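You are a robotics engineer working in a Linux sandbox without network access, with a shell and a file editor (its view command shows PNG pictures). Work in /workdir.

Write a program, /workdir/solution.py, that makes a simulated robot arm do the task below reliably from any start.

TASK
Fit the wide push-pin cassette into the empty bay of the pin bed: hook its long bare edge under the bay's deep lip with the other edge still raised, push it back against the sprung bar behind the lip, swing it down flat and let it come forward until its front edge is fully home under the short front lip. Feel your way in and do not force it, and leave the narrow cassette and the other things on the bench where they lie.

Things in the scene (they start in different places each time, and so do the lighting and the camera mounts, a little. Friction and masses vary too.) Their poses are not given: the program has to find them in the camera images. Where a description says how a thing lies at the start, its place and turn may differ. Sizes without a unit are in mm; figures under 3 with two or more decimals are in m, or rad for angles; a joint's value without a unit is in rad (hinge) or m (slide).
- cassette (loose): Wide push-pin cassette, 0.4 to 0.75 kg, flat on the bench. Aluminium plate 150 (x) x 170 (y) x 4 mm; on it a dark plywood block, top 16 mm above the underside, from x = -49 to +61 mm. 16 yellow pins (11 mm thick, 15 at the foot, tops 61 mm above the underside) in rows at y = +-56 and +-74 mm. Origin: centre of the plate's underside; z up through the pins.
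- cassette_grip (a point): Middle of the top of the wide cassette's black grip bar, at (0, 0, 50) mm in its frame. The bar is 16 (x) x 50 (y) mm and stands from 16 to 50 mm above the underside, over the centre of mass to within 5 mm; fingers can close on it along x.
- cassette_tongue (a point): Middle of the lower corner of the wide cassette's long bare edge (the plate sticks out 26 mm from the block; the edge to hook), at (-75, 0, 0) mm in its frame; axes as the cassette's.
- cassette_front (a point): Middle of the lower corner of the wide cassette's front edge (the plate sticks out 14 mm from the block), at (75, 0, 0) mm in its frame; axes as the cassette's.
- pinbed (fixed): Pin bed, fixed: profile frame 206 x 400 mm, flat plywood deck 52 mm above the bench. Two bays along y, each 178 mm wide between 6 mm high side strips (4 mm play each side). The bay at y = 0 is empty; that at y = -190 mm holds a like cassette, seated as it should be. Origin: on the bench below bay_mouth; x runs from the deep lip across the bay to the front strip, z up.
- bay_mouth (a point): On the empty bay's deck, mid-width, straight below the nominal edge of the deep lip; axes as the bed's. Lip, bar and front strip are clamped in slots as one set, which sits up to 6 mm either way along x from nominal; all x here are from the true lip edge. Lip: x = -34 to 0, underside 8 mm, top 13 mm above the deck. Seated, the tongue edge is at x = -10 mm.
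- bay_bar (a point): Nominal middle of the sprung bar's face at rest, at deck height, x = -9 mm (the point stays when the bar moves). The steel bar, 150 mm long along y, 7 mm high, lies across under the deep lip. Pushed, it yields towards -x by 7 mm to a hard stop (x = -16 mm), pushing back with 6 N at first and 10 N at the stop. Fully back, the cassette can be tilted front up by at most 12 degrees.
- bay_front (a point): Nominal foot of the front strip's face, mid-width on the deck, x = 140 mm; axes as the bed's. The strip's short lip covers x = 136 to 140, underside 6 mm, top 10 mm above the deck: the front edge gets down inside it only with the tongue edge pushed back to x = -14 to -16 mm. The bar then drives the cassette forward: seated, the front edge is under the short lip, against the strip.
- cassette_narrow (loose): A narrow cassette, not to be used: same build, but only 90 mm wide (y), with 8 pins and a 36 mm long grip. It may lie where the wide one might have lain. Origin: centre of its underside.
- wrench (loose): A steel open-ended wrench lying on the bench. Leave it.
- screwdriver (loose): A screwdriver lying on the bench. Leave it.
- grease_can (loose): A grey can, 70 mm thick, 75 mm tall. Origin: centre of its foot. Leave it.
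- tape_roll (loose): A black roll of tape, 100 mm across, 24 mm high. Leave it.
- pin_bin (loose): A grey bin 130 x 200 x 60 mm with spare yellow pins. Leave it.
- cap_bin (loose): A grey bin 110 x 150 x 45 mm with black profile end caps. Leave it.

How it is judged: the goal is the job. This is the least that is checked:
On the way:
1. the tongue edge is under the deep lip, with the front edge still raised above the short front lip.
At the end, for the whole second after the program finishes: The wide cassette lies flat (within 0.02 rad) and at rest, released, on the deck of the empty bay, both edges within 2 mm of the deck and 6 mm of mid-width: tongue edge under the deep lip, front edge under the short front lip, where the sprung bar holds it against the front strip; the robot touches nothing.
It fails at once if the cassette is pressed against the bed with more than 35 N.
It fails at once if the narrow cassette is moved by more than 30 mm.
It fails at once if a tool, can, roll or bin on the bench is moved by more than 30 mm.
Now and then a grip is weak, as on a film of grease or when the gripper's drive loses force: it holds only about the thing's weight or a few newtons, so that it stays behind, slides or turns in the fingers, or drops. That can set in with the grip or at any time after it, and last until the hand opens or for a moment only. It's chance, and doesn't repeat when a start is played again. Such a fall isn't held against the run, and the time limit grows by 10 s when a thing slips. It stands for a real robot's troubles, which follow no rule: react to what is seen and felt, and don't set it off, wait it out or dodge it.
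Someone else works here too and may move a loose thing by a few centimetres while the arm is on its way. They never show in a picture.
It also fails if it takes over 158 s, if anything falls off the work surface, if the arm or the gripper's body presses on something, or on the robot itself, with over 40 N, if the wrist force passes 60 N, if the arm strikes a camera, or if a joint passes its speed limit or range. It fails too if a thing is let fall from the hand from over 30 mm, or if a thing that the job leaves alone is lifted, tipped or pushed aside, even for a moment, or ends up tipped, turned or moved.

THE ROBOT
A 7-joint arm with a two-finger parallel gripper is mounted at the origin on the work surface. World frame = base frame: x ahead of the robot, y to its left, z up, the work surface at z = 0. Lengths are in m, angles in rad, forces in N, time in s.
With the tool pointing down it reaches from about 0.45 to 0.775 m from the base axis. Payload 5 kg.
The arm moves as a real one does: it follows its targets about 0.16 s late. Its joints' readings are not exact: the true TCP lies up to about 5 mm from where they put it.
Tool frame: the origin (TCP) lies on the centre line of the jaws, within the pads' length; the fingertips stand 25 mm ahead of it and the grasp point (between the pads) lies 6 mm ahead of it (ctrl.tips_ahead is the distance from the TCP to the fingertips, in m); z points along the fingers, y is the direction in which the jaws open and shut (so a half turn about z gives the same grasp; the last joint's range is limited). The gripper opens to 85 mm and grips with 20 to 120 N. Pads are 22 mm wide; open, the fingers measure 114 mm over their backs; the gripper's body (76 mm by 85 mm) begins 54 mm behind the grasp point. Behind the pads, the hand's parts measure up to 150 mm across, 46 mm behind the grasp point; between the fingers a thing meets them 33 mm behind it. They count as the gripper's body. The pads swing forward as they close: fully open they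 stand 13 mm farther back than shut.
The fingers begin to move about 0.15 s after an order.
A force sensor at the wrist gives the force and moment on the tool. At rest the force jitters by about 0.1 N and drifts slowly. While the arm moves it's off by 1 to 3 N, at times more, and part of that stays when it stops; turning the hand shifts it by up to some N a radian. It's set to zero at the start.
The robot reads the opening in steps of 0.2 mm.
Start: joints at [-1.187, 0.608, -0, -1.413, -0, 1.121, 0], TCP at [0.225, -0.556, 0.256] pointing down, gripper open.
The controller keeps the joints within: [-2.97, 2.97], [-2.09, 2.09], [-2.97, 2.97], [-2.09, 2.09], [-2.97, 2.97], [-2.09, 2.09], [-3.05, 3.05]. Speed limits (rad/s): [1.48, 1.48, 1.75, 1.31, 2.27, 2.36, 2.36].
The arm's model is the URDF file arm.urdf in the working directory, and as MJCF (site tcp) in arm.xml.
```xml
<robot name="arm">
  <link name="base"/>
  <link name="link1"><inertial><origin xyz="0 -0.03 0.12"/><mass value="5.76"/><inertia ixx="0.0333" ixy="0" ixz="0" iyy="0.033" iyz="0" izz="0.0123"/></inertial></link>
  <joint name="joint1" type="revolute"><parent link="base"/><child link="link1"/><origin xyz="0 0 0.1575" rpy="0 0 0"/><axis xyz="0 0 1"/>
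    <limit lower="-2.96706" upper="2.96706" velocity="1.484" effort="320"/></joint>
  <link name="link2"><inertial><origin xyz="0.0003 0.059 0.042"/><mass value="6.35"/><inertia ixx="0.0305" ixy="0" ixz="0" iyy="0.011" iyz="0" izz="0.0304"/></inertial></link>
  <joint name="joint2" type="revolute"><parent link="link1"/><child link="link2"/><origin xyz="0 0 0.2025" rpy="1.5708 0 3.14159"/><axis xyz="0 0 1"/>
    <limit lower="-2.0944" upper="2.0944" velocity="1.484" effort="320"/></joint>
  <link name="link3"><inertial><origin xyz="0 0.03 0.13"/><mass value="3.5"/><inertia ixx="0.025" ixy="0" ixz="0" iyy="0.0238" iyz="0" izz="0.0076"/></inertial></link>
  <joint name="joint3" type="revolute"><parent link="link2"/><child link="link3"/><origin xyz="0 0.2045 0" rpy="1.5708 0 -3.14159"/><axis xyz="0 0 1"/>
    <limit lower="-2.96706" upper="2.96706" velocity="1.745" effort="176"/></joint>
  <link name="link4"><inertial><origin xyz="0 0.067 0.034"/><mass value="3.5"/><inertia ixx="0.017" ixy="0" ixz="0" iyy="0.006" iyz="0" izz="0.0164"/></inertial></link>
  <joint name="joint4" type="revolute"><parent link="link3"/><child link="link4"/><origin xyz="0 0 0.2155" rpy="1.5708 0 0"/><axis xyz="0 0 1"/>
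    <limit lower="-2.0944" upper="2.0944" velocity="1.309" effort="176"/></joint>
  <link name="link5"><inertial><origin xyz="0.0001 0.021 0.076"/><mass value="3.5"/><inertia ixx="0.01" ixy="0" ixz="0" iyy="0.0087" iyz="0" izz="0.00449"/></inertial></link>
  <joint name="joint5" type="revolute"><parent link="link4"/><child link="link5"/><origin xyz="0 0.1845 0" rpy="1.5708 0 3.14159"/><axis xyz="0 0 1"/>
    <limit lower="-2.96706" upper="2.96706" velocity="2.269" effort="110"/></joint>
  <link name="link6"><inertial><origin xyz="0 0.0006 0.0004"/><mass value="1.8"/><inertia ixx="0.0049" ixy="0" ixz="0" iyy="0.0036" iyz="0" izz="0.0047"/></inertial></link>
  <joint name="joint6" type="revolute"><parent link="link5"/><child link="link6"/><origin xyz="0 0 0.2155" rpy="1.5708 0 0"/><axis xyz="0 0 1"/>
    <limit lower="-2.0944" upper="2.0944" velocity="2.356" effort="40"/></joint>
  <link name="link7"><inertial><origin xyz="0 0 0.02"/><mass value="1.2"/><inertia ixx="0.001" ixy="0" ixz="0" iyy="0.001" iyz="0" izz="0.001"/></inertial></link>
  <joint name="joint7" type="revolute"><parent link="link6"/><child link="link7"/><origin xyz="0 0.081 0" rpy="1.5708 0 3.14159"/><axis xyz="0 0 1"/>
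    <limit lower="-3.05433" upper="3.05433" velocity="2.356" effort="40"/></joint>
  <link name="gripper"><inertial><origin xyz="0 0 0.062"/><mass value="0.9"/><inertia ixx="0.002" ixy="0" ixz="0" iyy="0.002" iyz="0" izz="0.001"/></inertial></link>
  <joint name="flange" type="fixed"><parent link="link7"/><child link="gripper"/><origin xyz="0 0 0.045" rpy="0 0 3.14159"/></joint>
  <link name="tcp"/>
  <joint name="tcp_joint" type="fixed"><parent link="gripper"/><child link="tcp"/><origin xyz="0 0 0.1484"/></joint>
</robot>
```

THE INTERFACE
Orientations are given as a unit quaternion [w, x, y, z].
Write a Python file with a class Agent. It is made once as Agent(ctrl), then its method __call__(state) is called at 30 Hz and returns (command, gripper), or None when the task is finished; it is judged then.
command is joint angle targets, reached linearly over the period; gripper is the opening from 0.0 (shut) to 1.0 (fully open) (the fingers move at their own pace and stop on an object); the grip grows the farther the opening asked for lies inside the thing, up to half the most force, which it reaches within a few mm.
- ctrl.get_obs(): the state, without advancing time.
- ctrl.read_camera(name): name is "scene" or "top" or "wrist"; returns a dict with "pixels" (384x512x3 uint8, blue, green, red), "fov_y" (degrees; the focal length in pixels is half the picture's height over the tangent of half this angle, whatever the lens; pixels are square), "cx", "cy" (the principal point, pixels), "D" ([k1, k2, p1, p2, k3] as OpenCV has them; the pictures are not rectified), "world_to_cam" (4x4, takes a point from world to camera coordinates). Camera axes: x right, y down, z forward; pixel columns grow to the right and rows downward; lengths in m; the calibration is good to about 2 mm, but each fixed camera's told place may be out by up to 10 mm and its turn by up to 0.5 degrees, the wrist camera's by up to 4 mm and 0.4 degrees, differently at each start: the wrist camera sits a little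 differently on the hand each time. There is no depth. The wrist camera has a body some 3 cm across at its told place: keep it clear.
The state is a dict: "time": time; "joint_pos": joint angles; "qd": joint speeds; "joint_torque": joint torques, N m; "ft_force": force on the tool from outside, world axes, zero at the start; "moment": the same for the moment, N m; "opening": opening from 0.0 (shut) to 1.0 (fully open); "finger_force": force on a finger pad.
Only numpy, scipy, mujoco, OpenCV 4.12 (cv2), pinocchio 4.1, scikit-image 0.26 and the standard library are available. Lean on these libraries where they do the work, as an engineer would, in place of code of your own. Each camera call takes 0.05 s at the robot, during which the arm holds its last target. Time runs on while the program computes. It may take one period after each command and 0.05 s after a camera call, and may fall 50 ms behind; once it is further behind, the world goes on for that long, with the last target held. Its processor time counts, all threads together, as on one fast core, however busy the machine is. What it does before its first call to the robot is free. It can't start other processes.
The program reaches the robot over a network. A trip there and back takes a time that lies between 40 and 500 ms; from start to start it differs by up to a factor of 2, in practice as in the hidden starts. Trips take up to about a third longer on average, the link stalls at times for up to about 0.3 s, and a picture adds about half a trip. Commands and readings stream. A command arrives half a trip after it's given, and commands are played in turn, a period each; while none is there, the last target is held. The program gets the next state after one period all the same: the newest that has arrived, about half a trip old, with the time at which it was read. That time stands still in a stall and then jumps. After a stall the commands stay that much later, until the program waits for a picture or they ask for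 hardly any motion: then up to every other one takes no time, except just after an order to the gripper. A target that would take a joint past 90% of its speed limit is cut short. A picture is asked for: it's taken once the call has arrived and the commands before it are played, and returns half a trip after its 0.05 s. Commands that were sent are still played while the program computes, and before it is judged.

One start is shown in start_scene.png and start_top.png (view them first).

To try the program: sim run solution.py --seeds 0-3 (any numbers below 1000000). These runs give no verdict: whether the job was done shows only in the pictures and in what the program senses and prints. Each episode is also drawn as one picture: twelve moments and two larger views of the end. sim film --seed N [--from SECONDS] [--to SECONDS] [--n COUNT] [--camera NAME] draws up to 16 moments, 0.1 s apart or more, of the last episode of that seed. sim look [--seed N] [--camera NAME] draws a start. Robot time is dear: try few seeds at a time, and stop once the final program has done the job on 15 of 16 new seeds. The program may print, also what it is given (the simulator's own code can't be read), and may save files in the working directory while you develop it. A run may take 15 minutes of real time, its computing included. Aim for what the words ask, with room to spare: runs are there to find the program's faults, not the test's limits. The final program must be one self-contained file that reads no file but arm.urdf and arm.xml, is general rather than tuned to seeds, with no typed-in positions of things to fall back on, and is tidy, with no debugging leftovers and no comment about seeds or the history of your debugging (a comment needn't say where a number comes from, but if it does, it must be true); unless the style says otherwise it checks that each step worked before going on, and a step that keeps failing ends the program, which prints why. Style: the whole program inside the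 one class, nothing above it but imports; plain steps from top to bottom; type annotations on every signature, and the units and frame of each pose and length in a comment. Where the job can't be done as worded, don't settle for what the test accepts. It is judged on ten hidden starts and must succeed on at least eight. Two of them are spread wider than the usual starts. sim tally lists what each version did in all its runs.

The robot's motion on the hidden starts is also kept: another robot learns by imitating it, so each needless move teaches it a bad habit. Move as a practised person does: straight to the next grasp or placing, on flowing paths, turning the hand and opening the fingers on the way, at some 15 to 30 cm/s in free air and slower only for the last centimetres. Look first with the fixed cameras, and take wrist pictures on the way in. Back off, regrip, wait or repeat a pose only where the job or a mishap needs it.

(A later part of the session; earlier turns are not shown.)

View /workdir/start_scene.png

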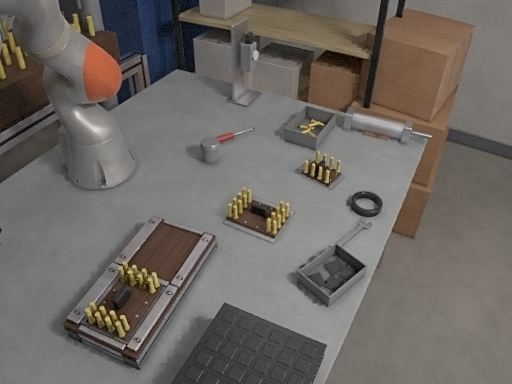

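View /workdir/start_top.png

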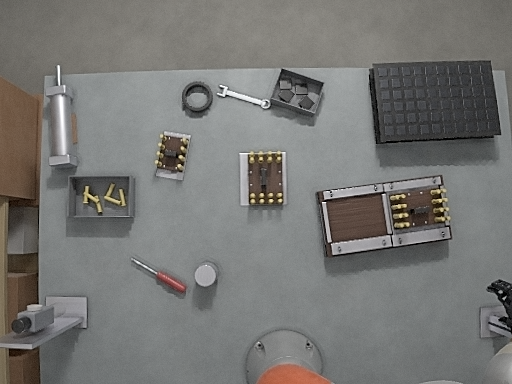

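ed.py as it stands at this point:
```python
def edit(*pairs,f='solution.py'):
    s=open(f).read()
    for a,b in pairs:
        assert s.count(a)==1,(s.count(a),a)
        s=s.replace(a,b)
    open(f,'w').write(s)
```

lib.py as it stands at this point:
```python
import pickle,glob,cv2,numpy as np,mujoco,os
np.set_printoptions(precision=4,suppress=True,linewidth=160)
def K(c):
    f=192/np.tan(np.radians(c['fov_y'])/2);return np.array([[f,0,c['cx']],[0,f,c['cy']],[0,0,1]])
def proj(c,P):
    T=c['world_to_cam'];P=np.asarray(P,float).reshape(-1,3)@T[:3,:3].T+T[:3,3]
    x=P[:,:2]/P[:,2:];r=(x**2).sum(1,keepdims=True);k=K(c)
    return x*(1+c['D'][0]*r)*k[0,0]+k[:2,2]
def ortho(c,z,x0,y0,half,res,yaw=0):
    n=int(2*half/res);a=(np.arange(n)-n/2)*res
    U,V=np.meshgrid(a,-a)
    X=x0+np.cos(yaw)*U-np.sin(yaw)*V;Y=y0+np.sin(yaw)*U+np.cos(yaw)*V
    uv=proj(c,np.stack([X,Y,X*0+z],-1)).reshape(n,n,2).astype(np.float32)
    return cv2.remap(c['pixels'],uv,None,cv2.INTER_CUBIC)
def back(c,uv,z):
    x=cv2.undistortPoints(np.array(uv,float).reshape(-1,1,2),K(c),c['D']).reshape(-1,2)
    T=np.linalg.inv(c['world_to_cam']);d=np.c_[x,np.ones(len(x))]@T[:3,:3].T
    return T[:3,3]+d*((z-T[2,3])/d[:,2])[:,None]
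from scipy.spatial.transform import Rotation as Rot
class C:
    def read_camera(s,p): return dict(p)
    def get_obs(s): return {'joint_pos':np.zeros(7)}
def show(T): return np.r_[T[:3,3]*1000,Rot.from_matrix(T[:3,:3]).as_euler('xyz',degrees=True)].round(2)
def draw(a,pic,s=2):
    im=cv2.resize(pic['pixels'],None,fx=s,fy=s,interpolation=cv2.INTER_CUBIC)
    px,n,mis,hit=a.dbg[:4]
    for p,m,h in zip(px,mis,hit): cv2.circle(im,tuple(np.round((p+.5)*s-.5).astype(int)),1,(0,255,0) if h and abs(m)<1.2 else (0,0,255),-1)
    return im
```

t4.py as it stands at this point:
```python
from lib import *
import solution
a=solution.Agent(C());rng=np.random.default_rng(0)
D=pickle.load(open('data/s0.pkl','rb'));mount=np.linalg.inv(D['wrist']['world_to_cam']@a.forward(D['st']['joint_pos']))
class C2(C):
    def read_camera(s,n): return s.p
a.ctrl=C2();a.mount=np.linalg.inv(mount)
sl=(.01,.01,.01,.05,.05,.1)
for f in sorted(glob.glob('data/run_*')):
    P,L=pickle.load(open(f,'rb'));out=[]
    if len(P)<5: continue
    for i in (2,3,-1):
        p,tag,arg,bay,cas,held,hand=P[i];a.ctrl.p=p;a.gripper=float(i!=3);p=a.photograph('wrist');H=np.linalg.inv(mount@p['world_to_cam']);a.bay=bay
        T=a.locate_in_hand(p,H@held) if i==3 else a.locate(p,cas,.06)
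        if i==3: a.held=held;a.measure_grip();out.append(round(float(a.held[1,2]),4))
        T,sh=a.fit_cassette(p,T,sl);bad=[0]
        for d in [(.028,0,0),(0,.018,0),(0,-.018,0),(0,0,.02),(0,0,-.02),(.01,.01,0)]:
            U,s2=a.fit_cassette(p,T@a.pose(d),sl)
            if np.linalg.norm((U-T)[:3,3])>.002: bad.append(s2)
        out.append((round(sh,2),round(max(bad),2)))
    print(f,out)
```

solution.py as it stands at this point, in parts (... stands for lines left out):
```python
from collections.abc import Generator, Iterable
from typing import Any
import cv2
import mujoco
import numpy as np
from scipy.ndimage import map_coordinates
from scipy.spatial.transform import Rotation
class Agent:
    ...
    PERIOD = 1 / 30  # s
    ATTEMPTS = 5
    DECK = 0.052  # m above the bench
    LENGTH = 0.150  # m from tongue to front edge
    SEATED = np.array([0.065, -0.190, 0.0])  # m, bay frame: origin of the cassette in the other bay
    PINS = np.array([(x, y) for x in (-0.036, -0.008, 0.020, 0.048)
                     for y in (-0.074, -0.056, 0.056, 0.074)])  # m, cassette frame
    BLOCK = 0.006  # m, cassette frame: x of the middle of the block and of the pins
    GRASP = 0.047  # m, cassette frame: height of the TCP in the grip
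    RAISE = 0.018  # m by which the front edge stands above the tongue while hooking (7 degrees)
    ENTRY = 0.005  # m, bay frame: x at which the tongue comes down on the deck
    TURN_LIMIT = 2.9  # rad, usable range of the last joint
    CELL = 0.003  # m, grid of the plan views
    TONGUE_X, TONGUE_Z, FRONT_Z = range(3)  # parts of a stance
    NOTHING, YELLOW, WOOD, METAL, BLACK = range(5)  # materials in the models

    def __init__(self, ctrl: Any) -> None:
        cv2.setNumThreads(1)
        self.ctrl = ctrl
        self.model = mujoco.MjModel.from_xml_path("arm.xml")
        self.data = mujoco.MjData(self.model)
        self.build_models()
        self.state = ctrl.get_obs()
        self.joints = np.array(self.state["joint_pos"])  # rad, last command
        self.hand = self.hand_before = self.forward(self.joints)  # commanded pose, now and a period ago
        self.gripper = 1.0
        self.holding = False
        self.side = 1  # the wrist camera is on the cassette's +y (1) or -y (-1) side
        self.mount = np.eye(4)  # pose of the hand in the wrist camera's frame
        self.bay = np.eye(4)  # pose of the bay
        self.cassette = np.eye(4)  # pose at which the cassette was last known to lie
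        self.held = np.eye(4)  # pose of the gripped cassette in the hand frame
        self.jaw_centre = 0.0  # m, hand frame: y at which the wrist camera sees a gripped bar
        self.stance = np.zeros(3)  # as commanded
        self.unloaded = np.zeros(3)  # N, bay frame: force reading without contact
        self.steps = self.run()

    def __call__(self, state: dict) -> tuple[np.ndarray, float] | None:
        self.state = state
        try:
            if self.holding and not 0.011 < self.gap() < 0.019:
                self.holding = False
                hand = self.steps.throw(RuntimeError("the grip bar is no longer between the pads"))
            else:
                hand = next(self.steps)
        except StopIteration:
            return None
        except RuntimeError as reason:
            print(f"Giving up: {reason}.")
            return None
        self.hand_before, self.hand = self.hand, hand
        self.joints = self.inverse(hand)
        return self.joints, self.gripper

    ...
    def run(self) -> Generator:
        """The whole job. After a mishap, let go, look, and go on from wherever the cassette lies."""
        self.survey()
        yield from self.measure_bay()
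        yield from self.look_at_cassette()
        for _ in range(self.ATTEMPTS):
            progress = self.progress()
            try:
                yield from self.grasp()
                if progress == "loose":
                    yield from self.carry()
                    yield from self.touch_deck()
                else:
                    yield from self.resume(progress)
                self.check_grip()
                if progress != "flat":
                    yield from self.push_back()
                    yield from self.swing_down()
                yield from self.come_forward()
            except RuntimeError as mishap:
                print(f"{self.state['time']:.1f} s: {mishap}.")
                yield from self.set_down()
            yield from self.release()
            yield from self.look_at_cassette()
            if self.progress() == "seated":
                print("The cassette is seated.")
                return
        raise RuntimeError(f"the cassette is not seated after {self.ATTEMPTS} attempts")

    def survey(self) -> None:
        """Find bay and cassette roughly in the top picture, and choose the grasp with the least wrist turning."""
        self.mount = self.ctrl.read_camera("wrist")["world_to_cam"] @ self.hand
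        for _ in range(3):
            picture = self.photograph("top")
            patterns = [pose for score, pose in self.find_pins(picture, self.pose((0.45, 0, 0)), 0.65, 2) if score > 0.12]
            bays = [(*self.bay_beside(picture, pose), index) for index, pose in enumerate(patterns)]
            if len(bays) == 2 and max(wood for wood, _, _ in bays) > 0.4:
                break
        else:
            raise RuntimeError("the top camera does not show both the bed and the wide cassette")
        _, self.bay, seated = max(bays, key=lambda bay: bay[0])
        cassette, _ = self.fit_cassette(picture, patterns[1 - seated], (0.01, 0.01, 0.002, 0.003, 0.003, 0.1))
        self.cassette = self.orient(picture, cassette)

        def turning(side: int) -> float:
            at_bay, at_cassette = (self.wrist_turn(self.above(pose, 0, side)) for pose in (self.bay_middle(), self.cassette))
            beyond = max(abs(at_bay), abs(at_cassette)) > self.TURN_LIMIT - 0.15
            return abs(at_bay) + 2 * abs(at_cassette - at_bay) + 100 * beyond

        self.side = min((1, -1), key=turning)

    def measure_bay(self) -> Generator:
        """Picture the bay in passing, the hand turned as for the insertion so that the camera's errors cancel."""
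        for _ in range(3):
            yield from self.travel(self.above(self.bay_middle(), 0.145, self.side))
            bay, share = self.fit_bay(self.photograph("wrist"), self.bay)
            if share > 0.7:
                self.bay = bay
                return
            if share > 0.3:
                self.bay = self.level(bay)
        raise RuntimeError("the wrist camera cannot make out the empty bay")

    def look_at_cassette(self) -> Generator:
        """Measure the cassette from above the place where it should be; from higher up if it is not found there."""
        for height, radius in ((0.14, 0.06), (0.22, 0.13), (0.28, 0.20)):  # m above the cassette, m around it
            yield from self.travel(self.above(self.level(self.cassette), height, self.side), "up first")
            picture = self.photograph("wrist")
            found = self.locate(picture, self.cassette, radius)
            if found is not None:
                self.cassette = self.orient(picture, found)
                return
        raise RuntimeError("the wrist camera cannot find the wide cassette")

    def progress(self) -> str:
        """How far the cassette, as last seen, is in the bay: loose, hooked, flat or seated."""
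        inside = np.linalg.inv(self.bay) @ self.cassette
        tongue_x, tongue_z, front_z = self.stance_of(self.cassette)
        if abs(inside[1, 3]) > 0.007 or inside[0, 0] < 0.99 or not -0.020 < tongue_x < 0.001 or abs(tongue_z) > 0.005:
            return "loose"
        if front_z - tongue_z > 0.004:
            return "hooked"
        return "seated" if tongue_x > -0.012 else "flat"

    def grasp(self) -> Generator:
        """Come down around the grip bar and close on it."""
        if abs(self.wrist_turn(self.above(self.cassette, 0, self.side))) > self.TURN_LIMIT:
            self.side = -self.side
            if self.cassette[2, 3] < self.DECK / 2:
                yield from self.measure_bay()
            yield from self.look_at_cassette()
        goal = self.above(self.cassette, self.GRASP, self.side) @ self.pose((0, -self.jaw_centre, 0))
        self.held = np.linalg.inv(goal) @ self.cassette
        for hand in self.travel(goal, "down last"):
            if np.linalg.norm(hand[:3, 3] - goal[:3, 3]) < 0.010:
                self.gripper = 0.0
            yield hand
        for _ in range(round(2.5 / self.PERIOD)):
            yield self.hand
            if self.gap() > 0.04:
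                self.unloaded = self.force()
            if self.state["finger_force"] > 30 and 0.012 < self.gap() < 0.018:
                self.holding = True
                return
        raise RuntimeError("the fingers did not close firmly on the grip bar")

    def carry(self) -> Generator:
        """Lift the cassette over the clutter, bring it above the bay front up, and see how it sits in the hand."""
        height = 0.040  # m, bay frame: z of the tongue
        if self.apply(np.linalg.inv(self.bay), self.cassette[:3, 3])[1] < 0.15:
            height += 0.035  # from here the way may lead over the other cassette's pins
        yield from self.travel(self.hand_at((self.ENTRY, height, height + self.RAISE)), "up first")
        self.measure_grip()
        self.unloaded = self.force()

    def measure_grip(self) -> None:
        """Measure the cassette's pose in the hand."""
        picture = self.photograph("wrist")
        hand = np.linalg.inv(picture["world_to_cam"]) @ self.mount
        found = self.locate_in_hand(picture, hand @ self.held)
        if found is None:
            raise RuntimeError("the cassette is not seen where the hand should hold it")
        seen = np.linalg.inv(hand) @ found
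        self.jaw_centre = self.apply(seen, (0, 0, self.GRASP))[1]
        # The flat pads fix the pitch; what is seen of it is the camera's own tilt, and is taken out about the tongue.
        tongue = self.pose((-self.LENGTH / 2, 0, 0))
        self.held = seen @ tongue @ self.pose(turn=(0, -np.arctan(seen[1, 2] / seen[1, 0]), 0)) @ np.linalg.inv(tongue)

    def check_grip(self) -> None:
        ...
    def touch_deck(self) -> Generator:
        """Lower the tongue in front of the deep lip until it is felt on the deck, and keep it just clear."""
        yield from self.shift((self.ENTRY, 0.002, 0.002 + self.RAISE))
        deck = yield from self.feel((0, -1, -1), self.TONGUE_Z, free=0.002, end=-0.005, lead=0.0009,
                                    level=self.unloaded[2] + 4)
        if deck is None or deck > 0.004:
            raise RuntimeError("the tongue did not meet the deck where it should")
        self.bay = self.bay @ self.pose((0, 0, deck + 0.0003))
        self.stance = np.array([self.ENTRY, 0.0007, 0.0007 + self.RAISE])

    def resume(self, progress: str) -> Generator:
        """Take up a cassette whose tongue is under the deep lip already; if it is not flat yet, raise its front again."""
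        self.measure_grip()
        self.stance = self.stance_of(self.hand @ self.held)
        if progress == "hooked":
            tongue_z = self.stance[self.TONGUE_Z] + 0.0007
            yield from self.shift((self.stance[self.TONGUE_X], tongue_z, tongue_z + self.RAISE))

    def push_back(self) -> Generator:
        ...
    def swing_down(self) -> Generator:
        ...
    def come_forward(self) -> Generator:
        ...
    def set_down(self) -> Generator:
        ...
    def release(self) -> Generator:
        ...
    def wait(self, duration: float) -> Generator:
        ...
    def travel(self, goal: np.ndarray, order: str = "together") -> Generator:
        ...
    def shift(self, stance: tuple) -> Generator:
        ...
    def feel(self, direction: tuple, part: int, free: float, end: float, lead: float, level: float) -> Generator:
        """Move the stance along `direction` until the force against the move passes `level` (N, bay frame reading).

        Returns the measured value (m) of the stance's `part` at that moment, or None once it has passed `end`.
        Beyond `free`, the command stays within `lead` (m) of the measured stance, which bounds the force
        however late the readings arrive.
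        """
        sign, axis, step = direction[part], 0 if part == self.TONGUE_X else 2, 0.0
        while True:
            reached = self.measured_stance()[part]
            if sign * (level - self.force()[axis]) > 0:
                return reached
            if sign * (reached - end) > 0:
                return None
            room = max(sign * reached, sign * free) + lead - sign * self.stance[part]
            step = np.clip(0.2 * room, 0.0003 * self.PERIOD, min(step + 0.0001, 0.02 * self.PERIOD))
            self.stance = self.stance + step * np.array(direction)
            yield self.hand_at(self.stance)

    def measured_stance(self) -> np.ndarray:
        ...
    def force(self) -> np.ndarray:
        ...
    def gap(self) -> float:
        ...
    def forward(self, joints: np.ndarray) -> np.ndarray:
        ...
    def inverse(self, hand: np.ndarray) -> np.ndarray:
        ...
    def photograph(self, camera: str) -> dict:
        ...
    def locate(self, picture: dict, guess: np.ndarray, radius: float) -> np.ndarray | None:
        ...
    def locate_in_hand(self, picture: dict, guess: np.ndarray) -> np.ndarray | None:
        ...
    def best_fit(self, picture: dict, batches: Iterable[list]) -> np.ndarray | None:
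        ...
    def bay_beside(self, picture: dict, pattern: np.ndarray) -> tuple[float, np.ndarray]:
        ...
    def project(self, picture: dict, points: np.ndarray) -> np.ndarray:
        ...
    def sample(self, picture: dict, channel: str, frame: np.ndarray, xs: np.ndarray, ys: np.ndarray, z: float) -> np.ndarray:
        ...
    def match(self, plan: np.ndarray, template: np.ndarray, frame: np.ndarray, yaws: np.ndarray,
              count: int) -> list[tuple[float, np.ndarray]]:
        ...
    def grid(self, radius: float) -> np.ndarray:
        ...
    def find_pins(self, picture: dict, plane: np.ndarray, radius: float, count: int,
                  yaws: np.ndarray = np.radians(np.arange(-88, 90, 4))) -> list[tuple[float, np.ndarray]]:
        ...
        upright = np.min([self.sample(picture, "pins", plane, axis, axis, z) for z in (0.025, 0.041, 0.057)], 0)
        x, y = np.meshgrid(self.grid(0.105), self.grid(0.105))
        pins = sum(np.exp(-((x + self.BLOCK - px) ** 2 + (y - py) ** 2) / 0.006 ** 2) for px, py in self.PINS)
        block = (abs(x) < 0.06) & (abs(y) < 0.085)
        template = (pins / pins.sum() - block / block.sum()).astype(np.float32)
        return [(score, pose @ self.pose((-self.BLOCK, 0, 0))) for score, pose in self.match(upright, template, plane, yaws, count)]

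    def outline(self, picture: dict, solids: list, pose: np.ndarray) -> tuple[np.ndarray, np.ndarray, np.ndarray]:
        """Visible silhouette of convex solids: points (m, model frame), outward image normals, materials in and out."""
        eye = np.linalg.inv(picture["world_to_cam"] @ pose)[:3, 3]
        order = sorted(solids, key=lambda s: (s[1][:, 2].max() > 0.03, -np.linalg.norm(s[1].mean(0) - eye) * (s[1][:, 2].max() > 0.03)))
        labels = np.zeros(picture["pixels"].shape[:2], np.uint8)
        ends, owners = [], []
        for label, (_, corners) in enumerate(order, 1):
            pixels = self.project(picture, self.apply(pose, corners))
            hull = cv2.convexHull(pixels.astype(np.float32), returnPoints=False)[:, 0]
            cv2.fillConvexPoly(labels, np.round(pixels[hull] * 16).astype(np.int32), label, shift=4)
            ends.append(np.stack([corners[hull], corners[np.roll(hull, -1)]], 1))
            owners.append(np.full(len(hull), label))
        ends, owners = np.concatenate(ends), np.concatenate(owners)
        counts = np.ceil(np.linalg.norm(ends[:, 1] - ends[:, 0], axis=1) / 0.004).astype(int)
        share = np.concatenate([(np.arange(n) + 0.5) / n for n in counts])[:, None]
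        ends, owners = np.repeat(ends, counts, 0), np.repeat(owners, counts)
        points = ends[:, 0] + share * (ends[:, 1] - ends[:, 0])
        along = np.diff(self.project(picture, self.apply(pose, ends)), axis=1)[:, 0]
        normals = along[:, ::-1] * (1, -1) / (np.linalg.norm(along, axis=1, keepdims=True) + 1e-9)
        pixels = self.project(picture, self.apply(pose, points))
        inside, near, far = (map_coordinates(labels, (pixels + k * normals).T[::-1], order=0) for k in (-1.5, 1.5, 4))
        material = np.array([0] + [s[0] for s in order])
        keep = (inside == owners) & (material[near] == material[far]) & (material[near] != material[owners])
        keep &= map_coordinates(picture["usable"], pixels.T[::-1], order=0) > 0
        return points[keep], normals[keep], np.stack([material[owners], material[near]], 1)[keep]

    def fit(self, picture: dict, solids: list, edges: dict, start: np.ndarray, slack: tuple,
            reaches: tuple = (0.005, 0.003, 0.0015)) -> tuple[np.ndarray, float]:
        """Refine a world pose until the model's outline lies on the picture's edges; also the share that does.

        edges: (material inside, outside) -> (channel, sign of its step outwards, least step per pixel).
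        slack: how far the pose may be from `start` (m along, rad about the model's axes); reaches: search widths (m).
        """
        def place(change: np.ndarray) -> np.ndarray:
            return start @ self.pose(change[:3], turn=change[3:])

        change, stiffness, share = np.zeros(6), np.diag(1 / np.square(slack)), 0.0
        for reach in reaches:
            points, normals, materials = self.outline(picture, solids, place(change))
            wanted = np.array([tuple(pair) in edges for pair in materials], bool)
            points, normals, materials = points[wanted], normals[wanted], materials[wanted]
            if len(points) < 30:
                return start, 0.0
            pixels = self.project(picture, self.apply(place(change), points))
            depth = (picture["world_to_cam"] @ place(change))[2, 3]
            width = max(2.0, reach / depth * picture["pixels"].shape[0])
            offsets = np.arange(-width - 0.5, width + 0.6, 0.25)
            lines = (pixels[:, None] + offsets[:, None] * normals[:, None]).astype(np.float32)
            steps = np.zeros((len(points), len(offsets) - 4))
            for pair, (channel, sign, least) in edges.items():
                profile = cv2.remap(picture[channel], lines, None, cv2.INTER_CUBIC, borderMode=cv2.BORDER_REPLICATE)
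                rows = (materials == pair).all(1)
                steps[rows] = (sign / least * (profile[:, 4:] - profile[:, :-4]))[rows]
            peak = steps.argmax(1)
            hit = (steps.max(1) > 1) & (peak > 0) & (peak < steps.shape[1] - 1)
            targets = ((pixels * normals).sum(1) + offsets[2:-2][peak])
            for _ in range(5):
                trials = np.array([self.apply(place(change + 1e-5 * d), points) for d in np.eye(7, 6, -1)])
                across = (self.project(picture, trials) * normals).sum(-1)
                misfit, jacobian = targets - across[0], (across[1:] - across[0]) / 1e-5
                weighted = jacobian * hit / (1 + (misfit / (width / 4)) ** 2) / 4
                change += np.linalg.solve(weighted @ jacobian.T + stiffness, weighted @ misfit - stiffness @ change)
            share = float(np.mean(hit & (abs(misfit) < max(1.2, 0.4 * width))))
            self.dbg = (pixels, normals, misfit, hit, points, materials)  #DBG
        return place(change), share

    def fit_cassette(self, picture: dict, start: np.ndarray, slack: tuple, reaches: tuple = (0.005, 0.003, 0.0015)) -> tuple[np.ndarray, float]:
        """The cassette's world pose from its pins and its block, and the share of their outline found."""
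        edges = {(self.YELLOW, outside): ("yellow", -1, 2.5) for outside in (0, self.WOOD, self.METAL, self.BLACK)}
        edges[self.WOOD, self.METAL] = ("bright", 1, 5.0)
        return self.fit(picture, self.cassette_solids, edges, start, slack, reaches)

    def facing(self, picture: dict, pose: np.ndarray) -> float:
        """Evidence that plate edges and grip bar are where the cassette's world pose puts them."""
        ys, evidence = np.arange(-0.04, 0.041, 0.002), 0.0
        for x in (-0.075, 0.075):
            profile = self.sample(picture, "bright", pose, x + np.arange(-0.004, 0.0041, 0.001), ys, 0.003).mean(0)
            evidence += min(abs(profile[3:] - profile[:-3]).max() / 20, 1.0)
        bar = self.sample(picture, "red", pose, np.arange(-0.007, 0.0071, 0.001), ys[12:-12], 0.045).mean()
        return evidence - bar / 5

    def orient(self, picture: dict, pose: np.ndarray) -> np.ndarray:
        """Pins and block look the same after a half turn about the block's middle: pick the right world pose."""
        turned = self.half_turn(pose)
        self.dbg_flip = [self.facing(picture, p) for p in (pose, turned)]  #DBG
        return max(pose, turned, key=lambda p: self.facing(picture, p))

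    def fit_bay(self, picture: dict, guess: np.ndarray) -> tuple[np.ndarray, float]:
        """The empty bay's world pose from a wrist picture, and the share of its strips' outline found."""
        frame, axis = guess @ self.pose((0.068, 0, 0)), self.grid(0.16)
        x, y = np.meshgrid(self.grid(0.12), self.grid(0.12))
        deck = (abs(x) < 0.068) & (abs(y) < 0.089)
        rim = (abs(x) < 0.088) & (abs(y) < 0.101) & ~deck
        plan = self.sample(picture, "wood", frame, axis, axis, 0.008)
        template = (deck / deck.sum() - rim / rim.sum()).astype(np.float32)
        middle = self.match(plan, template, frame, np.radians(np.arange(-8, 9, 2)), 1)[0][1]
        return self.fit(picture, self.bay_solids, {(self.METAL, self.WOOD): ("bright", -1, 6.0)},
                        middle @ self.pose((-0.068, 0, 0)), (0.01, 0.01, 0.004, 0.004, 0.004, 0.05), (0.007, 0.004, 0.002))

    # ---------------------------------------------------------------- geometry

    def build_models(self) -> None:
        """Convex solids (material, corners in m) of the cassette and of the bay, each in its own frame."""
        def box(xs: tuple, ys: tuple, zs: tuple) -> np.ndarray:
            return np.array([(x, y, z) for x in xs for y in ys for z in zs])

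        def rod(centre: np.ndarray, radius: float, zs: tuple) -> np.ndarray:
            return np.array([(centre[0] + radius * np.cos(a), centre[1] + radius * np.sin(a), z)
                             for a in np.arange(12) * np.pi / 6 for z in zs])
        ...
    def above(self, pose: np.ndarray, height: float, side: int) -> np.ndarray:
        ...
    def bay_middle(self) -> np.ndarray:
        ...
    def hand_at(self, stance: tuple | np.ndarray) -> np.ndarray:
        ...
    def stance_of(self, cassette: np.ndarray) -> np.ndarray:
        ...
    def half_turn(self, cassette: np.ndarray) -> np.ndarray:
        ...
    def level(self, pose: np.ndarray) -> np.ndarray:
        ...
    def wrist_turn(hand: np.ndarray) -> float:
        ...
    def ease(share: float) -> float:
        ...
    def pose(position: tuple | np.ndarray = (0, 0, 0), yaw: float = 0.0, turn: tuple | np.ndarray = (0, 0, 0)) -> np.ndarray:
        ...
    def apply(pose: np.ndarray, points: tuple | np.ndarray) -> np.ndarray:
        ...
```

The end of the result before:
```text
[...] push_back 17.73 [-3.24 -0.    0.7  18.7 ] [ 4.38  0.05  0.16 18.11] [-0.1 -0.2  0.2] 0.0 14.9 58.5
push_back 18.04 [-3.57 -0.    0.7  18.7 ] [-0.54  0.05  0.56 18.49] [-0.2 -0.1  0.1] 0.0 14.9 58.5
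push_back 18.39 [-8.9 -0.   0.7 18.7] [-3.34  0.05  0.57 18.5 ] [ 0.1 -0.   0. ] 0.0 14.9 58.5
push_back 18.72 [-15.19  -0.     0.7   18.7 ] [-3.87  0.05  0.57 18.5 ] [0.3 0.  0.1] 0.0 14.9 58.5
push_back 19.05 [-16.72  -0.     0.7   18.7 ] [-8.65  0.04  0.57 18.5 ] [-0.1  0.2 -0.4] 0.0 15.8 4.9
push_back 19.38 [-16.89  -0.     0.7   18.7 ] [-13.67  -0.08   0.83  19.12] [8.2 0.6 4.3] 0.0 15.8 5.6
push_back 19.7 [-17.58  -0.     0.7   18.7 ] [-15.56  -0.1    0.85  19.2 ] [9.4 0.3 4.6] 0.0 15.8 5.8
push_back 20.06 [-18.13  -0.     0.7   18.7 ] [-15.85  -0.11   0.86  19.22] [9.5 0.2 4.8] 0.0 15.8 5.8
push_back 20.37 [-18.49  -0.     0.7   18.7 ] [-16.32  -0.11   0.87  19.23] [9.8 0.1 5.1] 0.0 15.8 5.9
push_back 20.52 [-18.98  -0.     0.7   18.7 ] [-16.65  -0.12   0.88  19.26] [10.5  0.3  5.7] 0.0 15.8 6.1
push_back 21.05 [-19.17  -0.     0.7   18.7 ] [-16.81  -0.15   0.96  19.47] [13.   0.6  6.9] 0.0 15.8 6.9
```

```bash
cd /workdir; python - <<'E'
from ed import edit
s=open('solution.py').read()
def between(a,b): return s[s.index(a):s.index(b)]
edit(
(between('    def survey(','    def grasp('),'''    def survey(self) -> None:
        """Find bay and cassette roughly in the top picture, and choose the grasp with the least wrist turning."""
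        self.mount = self.ctrl.read_camera("wrist")["world_to_cam"] @ self.hand
        for _ in range(3):
            picture = self.photograph("top")
            matches = self.find_pins(picture, self.pose((0.45, 0, 0)), 0.65, 3)  # m, the whole bench
            patterns = [pose for score, pose in matches if score > 0.08]
            bays = [self.bay_beside(picture, pose) for pose in patterns]
            if len(bays) > 1 and max(deck for deck, _ in bays) > 0.5:
                break
        else:
            raise RuntimeError("the top camera does not show both the bed and the wide cassette")
        seated = int(np.argmax([deck for deck, _ in bays]))
        self.bay = bays[seated][1]
        del patterns[seated]
        cassette, _ = self.fit_cassette(picture, patterns[0], (0.01, 0.01, 0.002, 0.003, 0.003, 0.1))
        self.cassette = self.orient(picture, cassette)
        self.side = min((1, -1), key=self.turning)

    def turning(self, side: int) -> float:
        """How far the wrist turns (rad) on the way bay, cassette, bay with the camera on this side."""
        at_bay = self.wrist_turn(self.above(self.bay_middle(), 0, side))
        at_cassette = self.wrist_turn(self.above(self.cassette, 0, side))
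        if max(abs(at_bay), abs(at_cassette)) > self.TURN_LIMIT - 0.15:
            return np.inf
        return abs(at_bay) + 2 * abs(at_cassette - at_bay)

    def measure_bay(self) -> Generator:
        """Picture the bay in passing, the hand turned as for the insertion so that the camera's errors cancel."""
        for _ in range(3):
            yield from self.travel(self.above(self.bay_middle(), 0.145, self.side))  # m above the deck
            bay, share = self.fit_bay(self.photograph("wrist"), self.bay)
            if share > 0.7 and np.linalg.norm(bay[:3, 3] - self.bay[:3, 3]) < 0.04:
                self.bay = bay
                return
            self.bay = self.level(bay)
        raise RuntimeError("the wrist camera cannot make out the empty bay")

    def look_at_cassette(self) -> Generator:
        """Measure the cassette from above the place where it should be; from higher up if it is not found there."""
        fallen = self.cassette[2, 3] > self.DECK + 0.02
        for height, radius in ((0.14, 0.13 if fallen else 0.06), (0.22, 0.15), (0.30, 0.22)):  # m above, m around it
            height = min(height, 0.31 - self.cassette[2, 3])
            yield from self.travel(self.above(self.level(self.cassette), height, self.side), "up first")
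            picture = self.photograph("wrist")
            found = self.locate(picture, self.cassette, radius)
            if found is not None:
                self.cassette = self.orient(picture, found)
                return
        raise RuntimeError("the wrist camera cannot find the wide cassette")

    def progress(self) -> str:
        """How far the cassette, as last seen, is in the bay: loose, hooked, flat or seated."""
        inside = np.linalg.inv(self.bay) @ self.cassette  # bay frame
        corners = self.apply(inside, [(-self.LENGTH / 2, y, 0) for y in (-0.085, 0.085)])  # m, the tongue's
        under_lip = (corners[:, 0] > -0.020) & (corners[:, 0] < 0.001) & (abs(corners[:, 2]) < 0.005)
        if not under_lip.any() or abs(inside[1, 3]) > 0.015 or inside[0, 0] < np.cos(0.25):
            return "loose"
        tongue_x, tongue_z, front_z = self.stance_of(self.cassette)
        if front_z - tongue_z > 0.004 or not under_lip.all():
            return "hooked"
        return "seated" if tongue_x > -0.012 else "flat"

'''),
(between('        height = 0.040  # m','        yield from self.travel(self.hand_at((self.ENTRY, height'),'''        inside = np.linalg.inv(self.bay) @ self.cassette  # bay frame
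        over_pins = inside[1, 3] < -0.01 or (inside[1, 3] < 0.15 and inside[0, 0] < np.cos(0.3))
        height = 0.075 if over_pins else 0.048  # m, bay frame: z of the tongue; higher past the seated cassette
'''),
('''        found = self.locate_in_hand(picture, hand @ self.held)
        if found is None:
            raise RuntimeError("the cassette is not seen where the hand should hold it")
        seen = np.linalg.inv(hand) @ found
        self.jaw_centre = self.apply(seen, (0, 0, self.GRASP))[1]
''','''        self.check_pads()
        found = self.locate_in_hand(picture, hand @ self.held)
        if found is None:
            raise RuntimeError("the cassette is not seen where the hand should hold it")
        seen = np.linalg.inv(hand) @ found  # hand frame
        self.jaw_centre = np.clip(self.apply(seen, (0, 0, self.GRASP))[1], -0.005, 0.005)
'''),
('''        self.held = seen @ tongue @ self.pose(turn=(0, -np.arctan(seen[1, 2] / seen[1, 0]), 0)) @ np.linalg.inv(tongue)
''','''        pitch = self.pose(turn=(0, -np.arctan(seen[1, 2] / seen[1, 0]), 0))
        self.held = seen @ tongue @ pitch @ np.linalg.inv(tongue)

    def check_pads(self) -> None:
        """Make sure that the pads are still as far apart as the grip bar is thick."""
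        if self.holding and not 0.011 < self.gap() < 0.019:
            self.holding = False
            raise RuntimeError("the grip bar is no longer between the pads")
'''),
(between('        try:\n            if self.holding and','        except StopIteration'),'''        try:
            hand = next(self.steps)
'''),
('''        self.steps = self.run()
''','''        self.steps = self.run()
'''),
('''            try:
                yield from self.grasp()
                if progress == "loose":
                    yield from self.carry()
                    yield from self.touch_deck()
                else:
                    yield from self.resume(progress)
                self.check_grip()
                if progress != "flat":
                    yield from self.push_back()
                    yield from self.swing_down()
                yield from self.come_forward()
''','''            try:
                for hand in self.insert():
                    yield hand
                    self.check_pads()
'''),
('''        for _ in range(self.ATTEMPTS):
            progress = self.progress()
''','''        for _ in range(self.ATTEMPTS):
'''),
('''    def survey(self)''','''    def insert(self) -> Generator:
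        """One attempt, from the grasp to the front edge being home; steps that are done already are left out."""
        progress = self.progress()
        yield from self.grasp()
        if progress == "loose":
            yield from self.carry()
            yield from self.touch_deck()
        else:
            yield from self.resume(progress)
        self.check_grip()
        if progress in ("loose", "hooked"):
            yield from self.push_back()
            yield from self.swing_down()
        yield from self.come_forward()

    def survey(self)'''),
('self.bay = self.bay @ self.pose((0, 0, deck + 0.0003))','self.held = self.held @ self.pose((0, 0, -deck - 0.0003))  # the last term is the give at that force'),
('tongue_z = self.stance[self.TONGUE_Z] + 0.0007','tongue_z = min(self.stance[self.TONGUE_Z], 0.0015) + 0.0005'),
('''            if sign * (level - self.force()[axis]) > 0:''','''            if np.linalg.norm(self.force() - self.unloaded) > self.FORCE_LIMIT:
                raise RuntimeError("the cassette is jamming")
            if sign * (level - self.force()[axis]) > 0:'''),
('''    TURN_LIMIT =''','''    FORCE_LIMIT = 27.0  # N of contact force at which an attempt is broken off
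    TURN_LIMIT ='''),
(between('    def outline(','    # ---------------------------------------------------------------- geometry'),'''    def outline(self, picture: dict, solids: list, pose: np.ndarray) -> tuple[np.ndarray, np.ndarray, np.ndarray]:
        """A model's visible outline: points (m, model frame), outward image normals, materials inside and outside."""
        eye = np.linalg.inv(picture["world_to_cam"] @ pose)[:3, 3]  # m, model frame
        low = [solid for solid in solids if solid[1][:, 2].max() < 0.03]
        tall = [solid for solid in solids if solid[1][:, 2].max() >= 0.03]
        painted = low + sorted(tall, key=lambda solid: -np.linalg.norm(solid[1].mean(0) - eye))
        labels, ends, owners = np.zeros(picture["usable"].shape, np.uint8), [], []
        for label, (_, corners) in enumerate(painted, 1):
            pixels = self.project(picture, self.apply(pose, corners))
            hull = cv2.convexHull(pixels.astype(np.float32), returnPoints=False)[:, 0]
            cv2.fillConvexPoly(labels, np.round(pixels[hull] * 16).astype(np.int32), label, shift=4)
            ends.append(np.stack([corners[hull], corners[np.roll(hull, -1)]], 1))
            owners.append(np.full(len(hull), label))
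        ends, owners = np.concatenate(ends), np.concatenate(owners)
        counts = np.ceil(np.linalg.norm(ends[:, 1] - ends[:, 0], axis=1) / 0.004).astype(int)  # a point every 4 mm
        shares = np.concatenate([(np.arange(count) + 0.5) / count for count in counts])[:, None]
        ends, owners = np.repeat(ends, counts, 0), np.repeat(owners, counts)
        points = ends[:, 0] + shares * (ends[:, 1] - ends[:, 0])
        along = np.diff(self.project(picture, self.apply(pose, ends)), axis=1)[:, 0]
        normals = along[:, ::-1] * (1, -1) / (np.linalg.norm(along, axis=1, keepdims=True) + 1e-9)
        pixels = self.project(picture, self.apply(pose, points))
        inside, near, far = (map_coordinates(labels, (pixels + k * normals).T[::-1], order=0) for k in (-1.5, 1.5, 4))
        material = np.array([self.NOTHING] + [solid[0] for solid in painted])
        keep = (inside == owners) & (material[near] == material[far]) & (material[near] != material[owners])
        keep &= map_coordinates(picture["usable"], pixels.T[::-1], order=0) > 0
        return points[keep], normals[keep], np.stack([material[owners], material[near]], 1)[keep]

    def find_edges(self, picture: dict, edges: dict, pixels: np.ndarray, normals: np.ndarray, materials: np.ndarray,
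                   width: float) -> tuple[np.ndarray, np.ndarray]:
        """Offset (pixels) of the strongest edge along each normal within `width` (pixels), and whether there is one."""
        offsets = np.arange(-width - 0.5, width + 0.6, 0.25)
        lines = (pixels[:, None] + offsets[:, None] * normals[:, None]).astype(np.float32)
        steps = np.zeros((len(pixels), len(offsets) - 4))
        for pair, (channel, least) in edges.items():
            profile = cv2.remap(picture[channel], lines, None, cv2.INTER_CUBIC, borderMode=cv2.BORDER_REPLICATE)
            rows = (materials == pair).all(1)
            steps[rows] = (profile[rows, 4:] - profile[rows, :-4]) / least
        peak = steps.argmax(1)
        return offsets[2:-2][peak], (steps.max(1) > 1) & (peak > 0) & (peak < steps.shape[1] - 1)

    def fit(self, picture: dict, solids: list, edges: dict, start: np.ndarray, slack: tuple,
            reaches: tuple) -> tuple[np.ndarray, float]:
        """Refine a model's pose until its outline lies on the picture's edges; also the share of it that does.

        edges: (material inside, material outside) -> (channel, least outward step in grey levels per pixel).
        slack: how far the pose may be from `start` (m along, rad about the model's axes).
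        reaches: how far to search (m) in each round.
        """
        def place(change: np.ndarray) -> np.ndarray:
            return start @ self.pose(change[:3], turn=change[3:])

        change, stiffness, share = np.zeros(6), np.diag(1 / np.square(slack)), 0.0
        for reach in reaches:
            points, normals, materials = self.outline(picture, solids, place(change))
            wanted = np.array([tuple(pair) in edges for pair in materials], bool)
            points, normals, materials = points[wanted], normals[wanted], materials[wanted]
            depth = (picture["world_to_cam"] @ place(change))[2, 3]
            if len(points) < 50 or depth < 0.05:
                return start, 0.0
            pixels = self.project(picture, self.apply(place(change), points))
            width = max(2.0, reach / depth * len(picture["usable"]))
            offsets, hit = self.find_edges(picture, edges, pixels, normals, materials, width)
            targets = (pixels * normals).sum(1) + offsets
            for _ in range(5):  # Gauss-Newton with Cauchy weights
                trials = np.array([self.apply(place(change + 1e-5 * nudge), points) for nudge in np.eye(7, 6, -1)])
                across = (self.project(picture, trials) * normals).sum(-1)
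                misfit, jacobian = targets - across[0], (across[1:] - across[0]) / 1e-5
                weighted = jacobian * hit / (1 + (misfit / (width / 4)) ** 2) / 4
                change += np.linalg.solve(weighted @ jacobian.T + stiffness, weighted @ misfit - stiffness @ change)
            share = float(np.mean(hit & (abs(misfit) < max(1.2, 0.4 * width))))
        return place(change), share

    def fit_cassette(self, picture: dict, start: np.ndarray, slack: tuple) -> tuple[np.ndarray, float]:
        """The cassette's pose from its pins and its block, and the share of their outline found."""
        edges = {(self.YELLOW, other): ("yellow", -2.5) for other in (self.NOTHING, self.WOOD, self.METAL, self.BLACK)}
        edges[self.WOOD, self.METAL] = ("bright", 5.0)
        return self.fit(picture, self.cassette_solids, edges, start, slack, (0.005, 0.003, 0.0015))

    def facing(self, picture: dict, cassette: np.ndarray) -> float:
        """Evidence that the plate's edges and the grip bar are where this cassette pose puts them."""
        across, along, evidence = np.linspace(-0.004, 0.004, 9), np.linspace(-0.04, 0.04, 41), 0.0  # m, cassette frame
        for x in (-self.LENGTH / 2, self.LENGTH / 2):
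            profile = self.sample(picture, "bright", cassette, x + across, along, 0.003).mean(0)
            evidence += min(abs(profile[3:] - profile[:-3]).max() / 20, 1.0)
        bar = self.sample(picture, "red", cassette, np.linspace(-0.007, 0.007, 15), along[12:-12], 0.045)
        return evidence - bar.mean() / 5

    def orient(self, picture: dict, cassette: np.ndarray) -> np.ndarray:
        """Of the two cassette poses that pins and block allow, the one with the tongue on the right side."""
        return max(cassette, self.half_turn(cassette), key=lambda pose: self.facing(picture, pose))

    def fit_bay(self, picture: dict, guess: np.ndarray) -> tuple[np.ndarray, float]:
        """The empty bay's pose from a wrist picture, and the share of its strips' outline found."""
        middle = self.pose((0.068, 0, 0))  # bay frame: centre of the bare deck between the lips
        x, y = np.meshgrid(self.grid(0.12), self.grid(0.12))
        deck = (abs(x) < 0.068) & (abs(y) < 0.089)
        rim = (abs(x) < 0.088) & (abs(y) < 0.101) & ~deck
        template = (deck / deck.sum() - rim / rim.sum()).astype(np.float32)
        plan = self.sample(picture, "wood", guess @ middle, self.grid(0.26), self.grid(0.26), 0.008)
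        _, found = self.match(plan, template, guess @ middle, np.radians(np.arange(-8, 9, 2)), 1)[0]
        return self.fit(picture, self.bay_solids, {(self.METAL, self.WOOD): ("bright", -6.0)},
                        found @ np.linalg.inv(middle), (0.01, 0.01, 0.004, 0.004, 0.004, 0.05), (0.007, 0.004, 0.002))

'''),
)
E
awk 'length>120{print FILENAME":"FNR": "length}' solution.py
cat > t5.py <<'E'
from lib import *
import solution
class C2(C):
    def read_camera(s,n): return s.p
a=solution.Agent(C2())
for f in sorted(glob.glob('data/run_*')):
    P,L=pickle.load(open(f,'rb'));a.ctrl.p=P[0][0];a.gripper=1.
    a.survey();p=a.photograph('top');bay,cas=P[2][3],P[3][4]
    m=a.find_pins(p,a.pose((.45,0,0)),.65,3)
    o=[[round(s,2) for s,_ in m],[round(a.bay_beside(p,T)[0],2) for _,T in m],show(np.linalg.inv(bay)@a.bay)[[0,1,5]],show(np.linalg.inv(cas)@a.cassette)[5],round(float(a.facing(p,a.cassette)-a.facing(p,a.half_turn(a.cassette))),1)]
    # hide the far half of the seated cassette
    q=dict(P[0][0]);q['pixels']=q['pixels'].copy()
    cv2.fillConvexPoly(q['pixels'],proj(q,a.apply(bay,[(-.05,-.2,.03),(.2,-.2,.03),(.2,-.35,.03),(-.05,-.35,.03)])).astype(np.int32),(30,30,30))
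    a.ctrl.p=q
    try: a.survey();o+=['| half:',show(np.linalg.inv(bay)@a.bay)[[0,1,5]],show(np.linalg.inv(cas)@a.cassette)[[0,1,5]]]
    except RuntimeError as e: o.append('FAIL')
    a.ctrl.p=P[1][0];T,sh=a.fit_bay(a.photograph('wrist'),P[1][3]);o+=['|',round(sh,2),np.abs(T-bay).max().round(4)]
    print(*o)
E
python t5.py
```

```text
solution.py:241: 122
solution.py:315: 133
solution.py:408: 130
solution.py:413: 123
solution.py:445: 123
solution.py:451: 131
solution.py:459: 124
solution.py:461: 125
solution.py:472: 131
solution.py:495: 132
solution.py:640: 123
solution.py:662: 125
[0.37, 0.3, 0.13] [1.0, 0.18, 0.0] [6.18 9.23 1.41] 1.14 3.0 FAIL | 0.93 0.0
[0.27, 0.27, 0.15] [0.0, 0.96, 0.0] [-13.86   8.13   4.3 ] 1.34 2.4 FAIL | 0.95 0.0
[0.36, 0.29, 0.13] [1.0, 0.15, 0.0] [0.67 7.64 2.05] 0.83 2.7 FAIL | 0.95 0.0004
[0.32, 0.31, 0.12] [1.0, 0.0, 0.0] [-18.71   1.75   2.33] 5.37 3.7 FAIL | 0.94 0.0
[0.31, 0.3, 0.14] [1.0, 0.0, 0.0] [-11.05  13.68   1.53] 0.38 2.8 FAIL | 0.95 0.0001
[0.36, 0.34, 0.13] [0.0, 1.0, 0.0] [-16.66  -9.81   4.09] 0.76 3.0 FAIL | 0.98 0.0
[0.35, 0.17, 0.11] [1.0, 0.23, 0.0] [-3.89 15.16  3.04] 1.24 2.4 FAIL | 0.94 0.0
[0.35, 0.3, 0.15] [0.18, 1.0, 0.0] [8.62 8.63 2.1 ] -0.36 3.1 FAIL | 0.97 0.0001
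[0.36, 0.35, 0.15] [0.97, 0.0, 0.04] [-11.52  11.97   2.25] 0.63 3.1 FAIL | 0.95 0.0
[0.31, 0.19, 0.11] [1.0, 0.19, 0.0] [-20.87  15.55   3.85] 0.73 3.1 FAIL | 0.98 0.0
[0.28, 0.22, 0.11] [1.0, 0.0, 0.0] [-12.14   2.5    0.85] 0.12 3.1 FAIL | 0.94 0.0
[0.3, 0.25, 0.11] [1.0, 0.0, 0.0] [-5.52 -4.5   3.39] 0.43 1.3 FAIL | 0.95 0.0001
[0.28, 0.24, 0.13] [1.0, 0.0, 0.02] [-15.27   8.96   2.95] -0.2 2.1 | half: [-30.11 -11.96  10.95] [ 1.76 -7.57 -0.2 ] | 0.95 0.0
[0.34, 0.22, 0.12] [0.09, 0.97, 0.0] [-13.5  -14.09   3.97] 0.33 2.8 FAIL | 0.96 0.0
[0.41, 0.38, 0.12] [0.94, 0.0, 0.0] [-14.09   0.04   3.53] 0.51 2.7 | half: [-14.02  -2.98   3.53] [2.13 7.63 0.51] | 0.94 0.0001
[0.38, 0.34, 0.13] [0.28, 0.97, 0.0] [-15.44  13.23   3.66] 0.78 2.2 FAIL | 0.93 0.0
[0.35, 0.23, 0.14] [1.0, 0.0, 0.03] [-10.28  -4.12   2.64] 0.8 2.9 FAIL | 0.95 0.0001
[0.41, 0.38, 0.14] [1.0, 0.13, 0.0] [-8.5  19.57  0.95] 0.4 2.4 FAIL | 0.94 0.0
[0.27, 0.21, 0.14] [1.0, 0.0, 0.0] [ 8.77 11.78  2.02] 0.86 2.5 FAIL | 0.98 0.0
[0.36, 0.33, 0.15] [1.0, 0.13, 0.03] [-7.08 -0.88  1.52] 0.18 2.8 FAIL | 0.97 0.0
[0.36, 0.34, 0.11] [1.0, 0.1, 0.0] [-7.72  0.01  2.62] 178.53 2.1 | half: [-14.36 -11.3    6.62] [ -0.38   3.46 178.53] | 0.94 0.0001
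[0.44, 0.34, 0.14] [0.98, 0.0, 0.0] [-20.57  -2.75   3.36] 0.34 1.9 FAIL | 0.95 0.0003
[0.38, 0.36, 0.13] [1.0, 0.0, 0.0] [-7.26 -4.44  2.08] 1.12 2.6 FAIL | 0.95 0.0003
[0.39, 0.31, 0.11] [1.0, 0.0, 0.07] [-13.22   7.     0.54] -0.42 1.4 | half: [-13.22   3.57   0.54] [ 1.53 -6.66 -0.42] | 0.95 0.0002
[0.38, 0.35, 0.13] [1.0, 0.06, 0.0] [-8.58  4.22  2.56] 0.97 2.7 FAIL | 0.97 0.0
[0.39, 0.32, 0.13] [1.0, 0.15, 0.0] [-21.45   6.53   2.  ] -0.91 2.4 FAIL | 0.95 0.0001
[0.31, 0.25, 0.15] [0.12, 1.0, 0.0] [-7.25 25.1   2.11] 1.34 2.6 FAIL | 0.95 0.0008
[0.4, 0.2, 0.12] [0.98, 0.1, 0.0] [-8.82 13.69  1.94] -0.03 2.5 FAIL | 0.95 0.0
```

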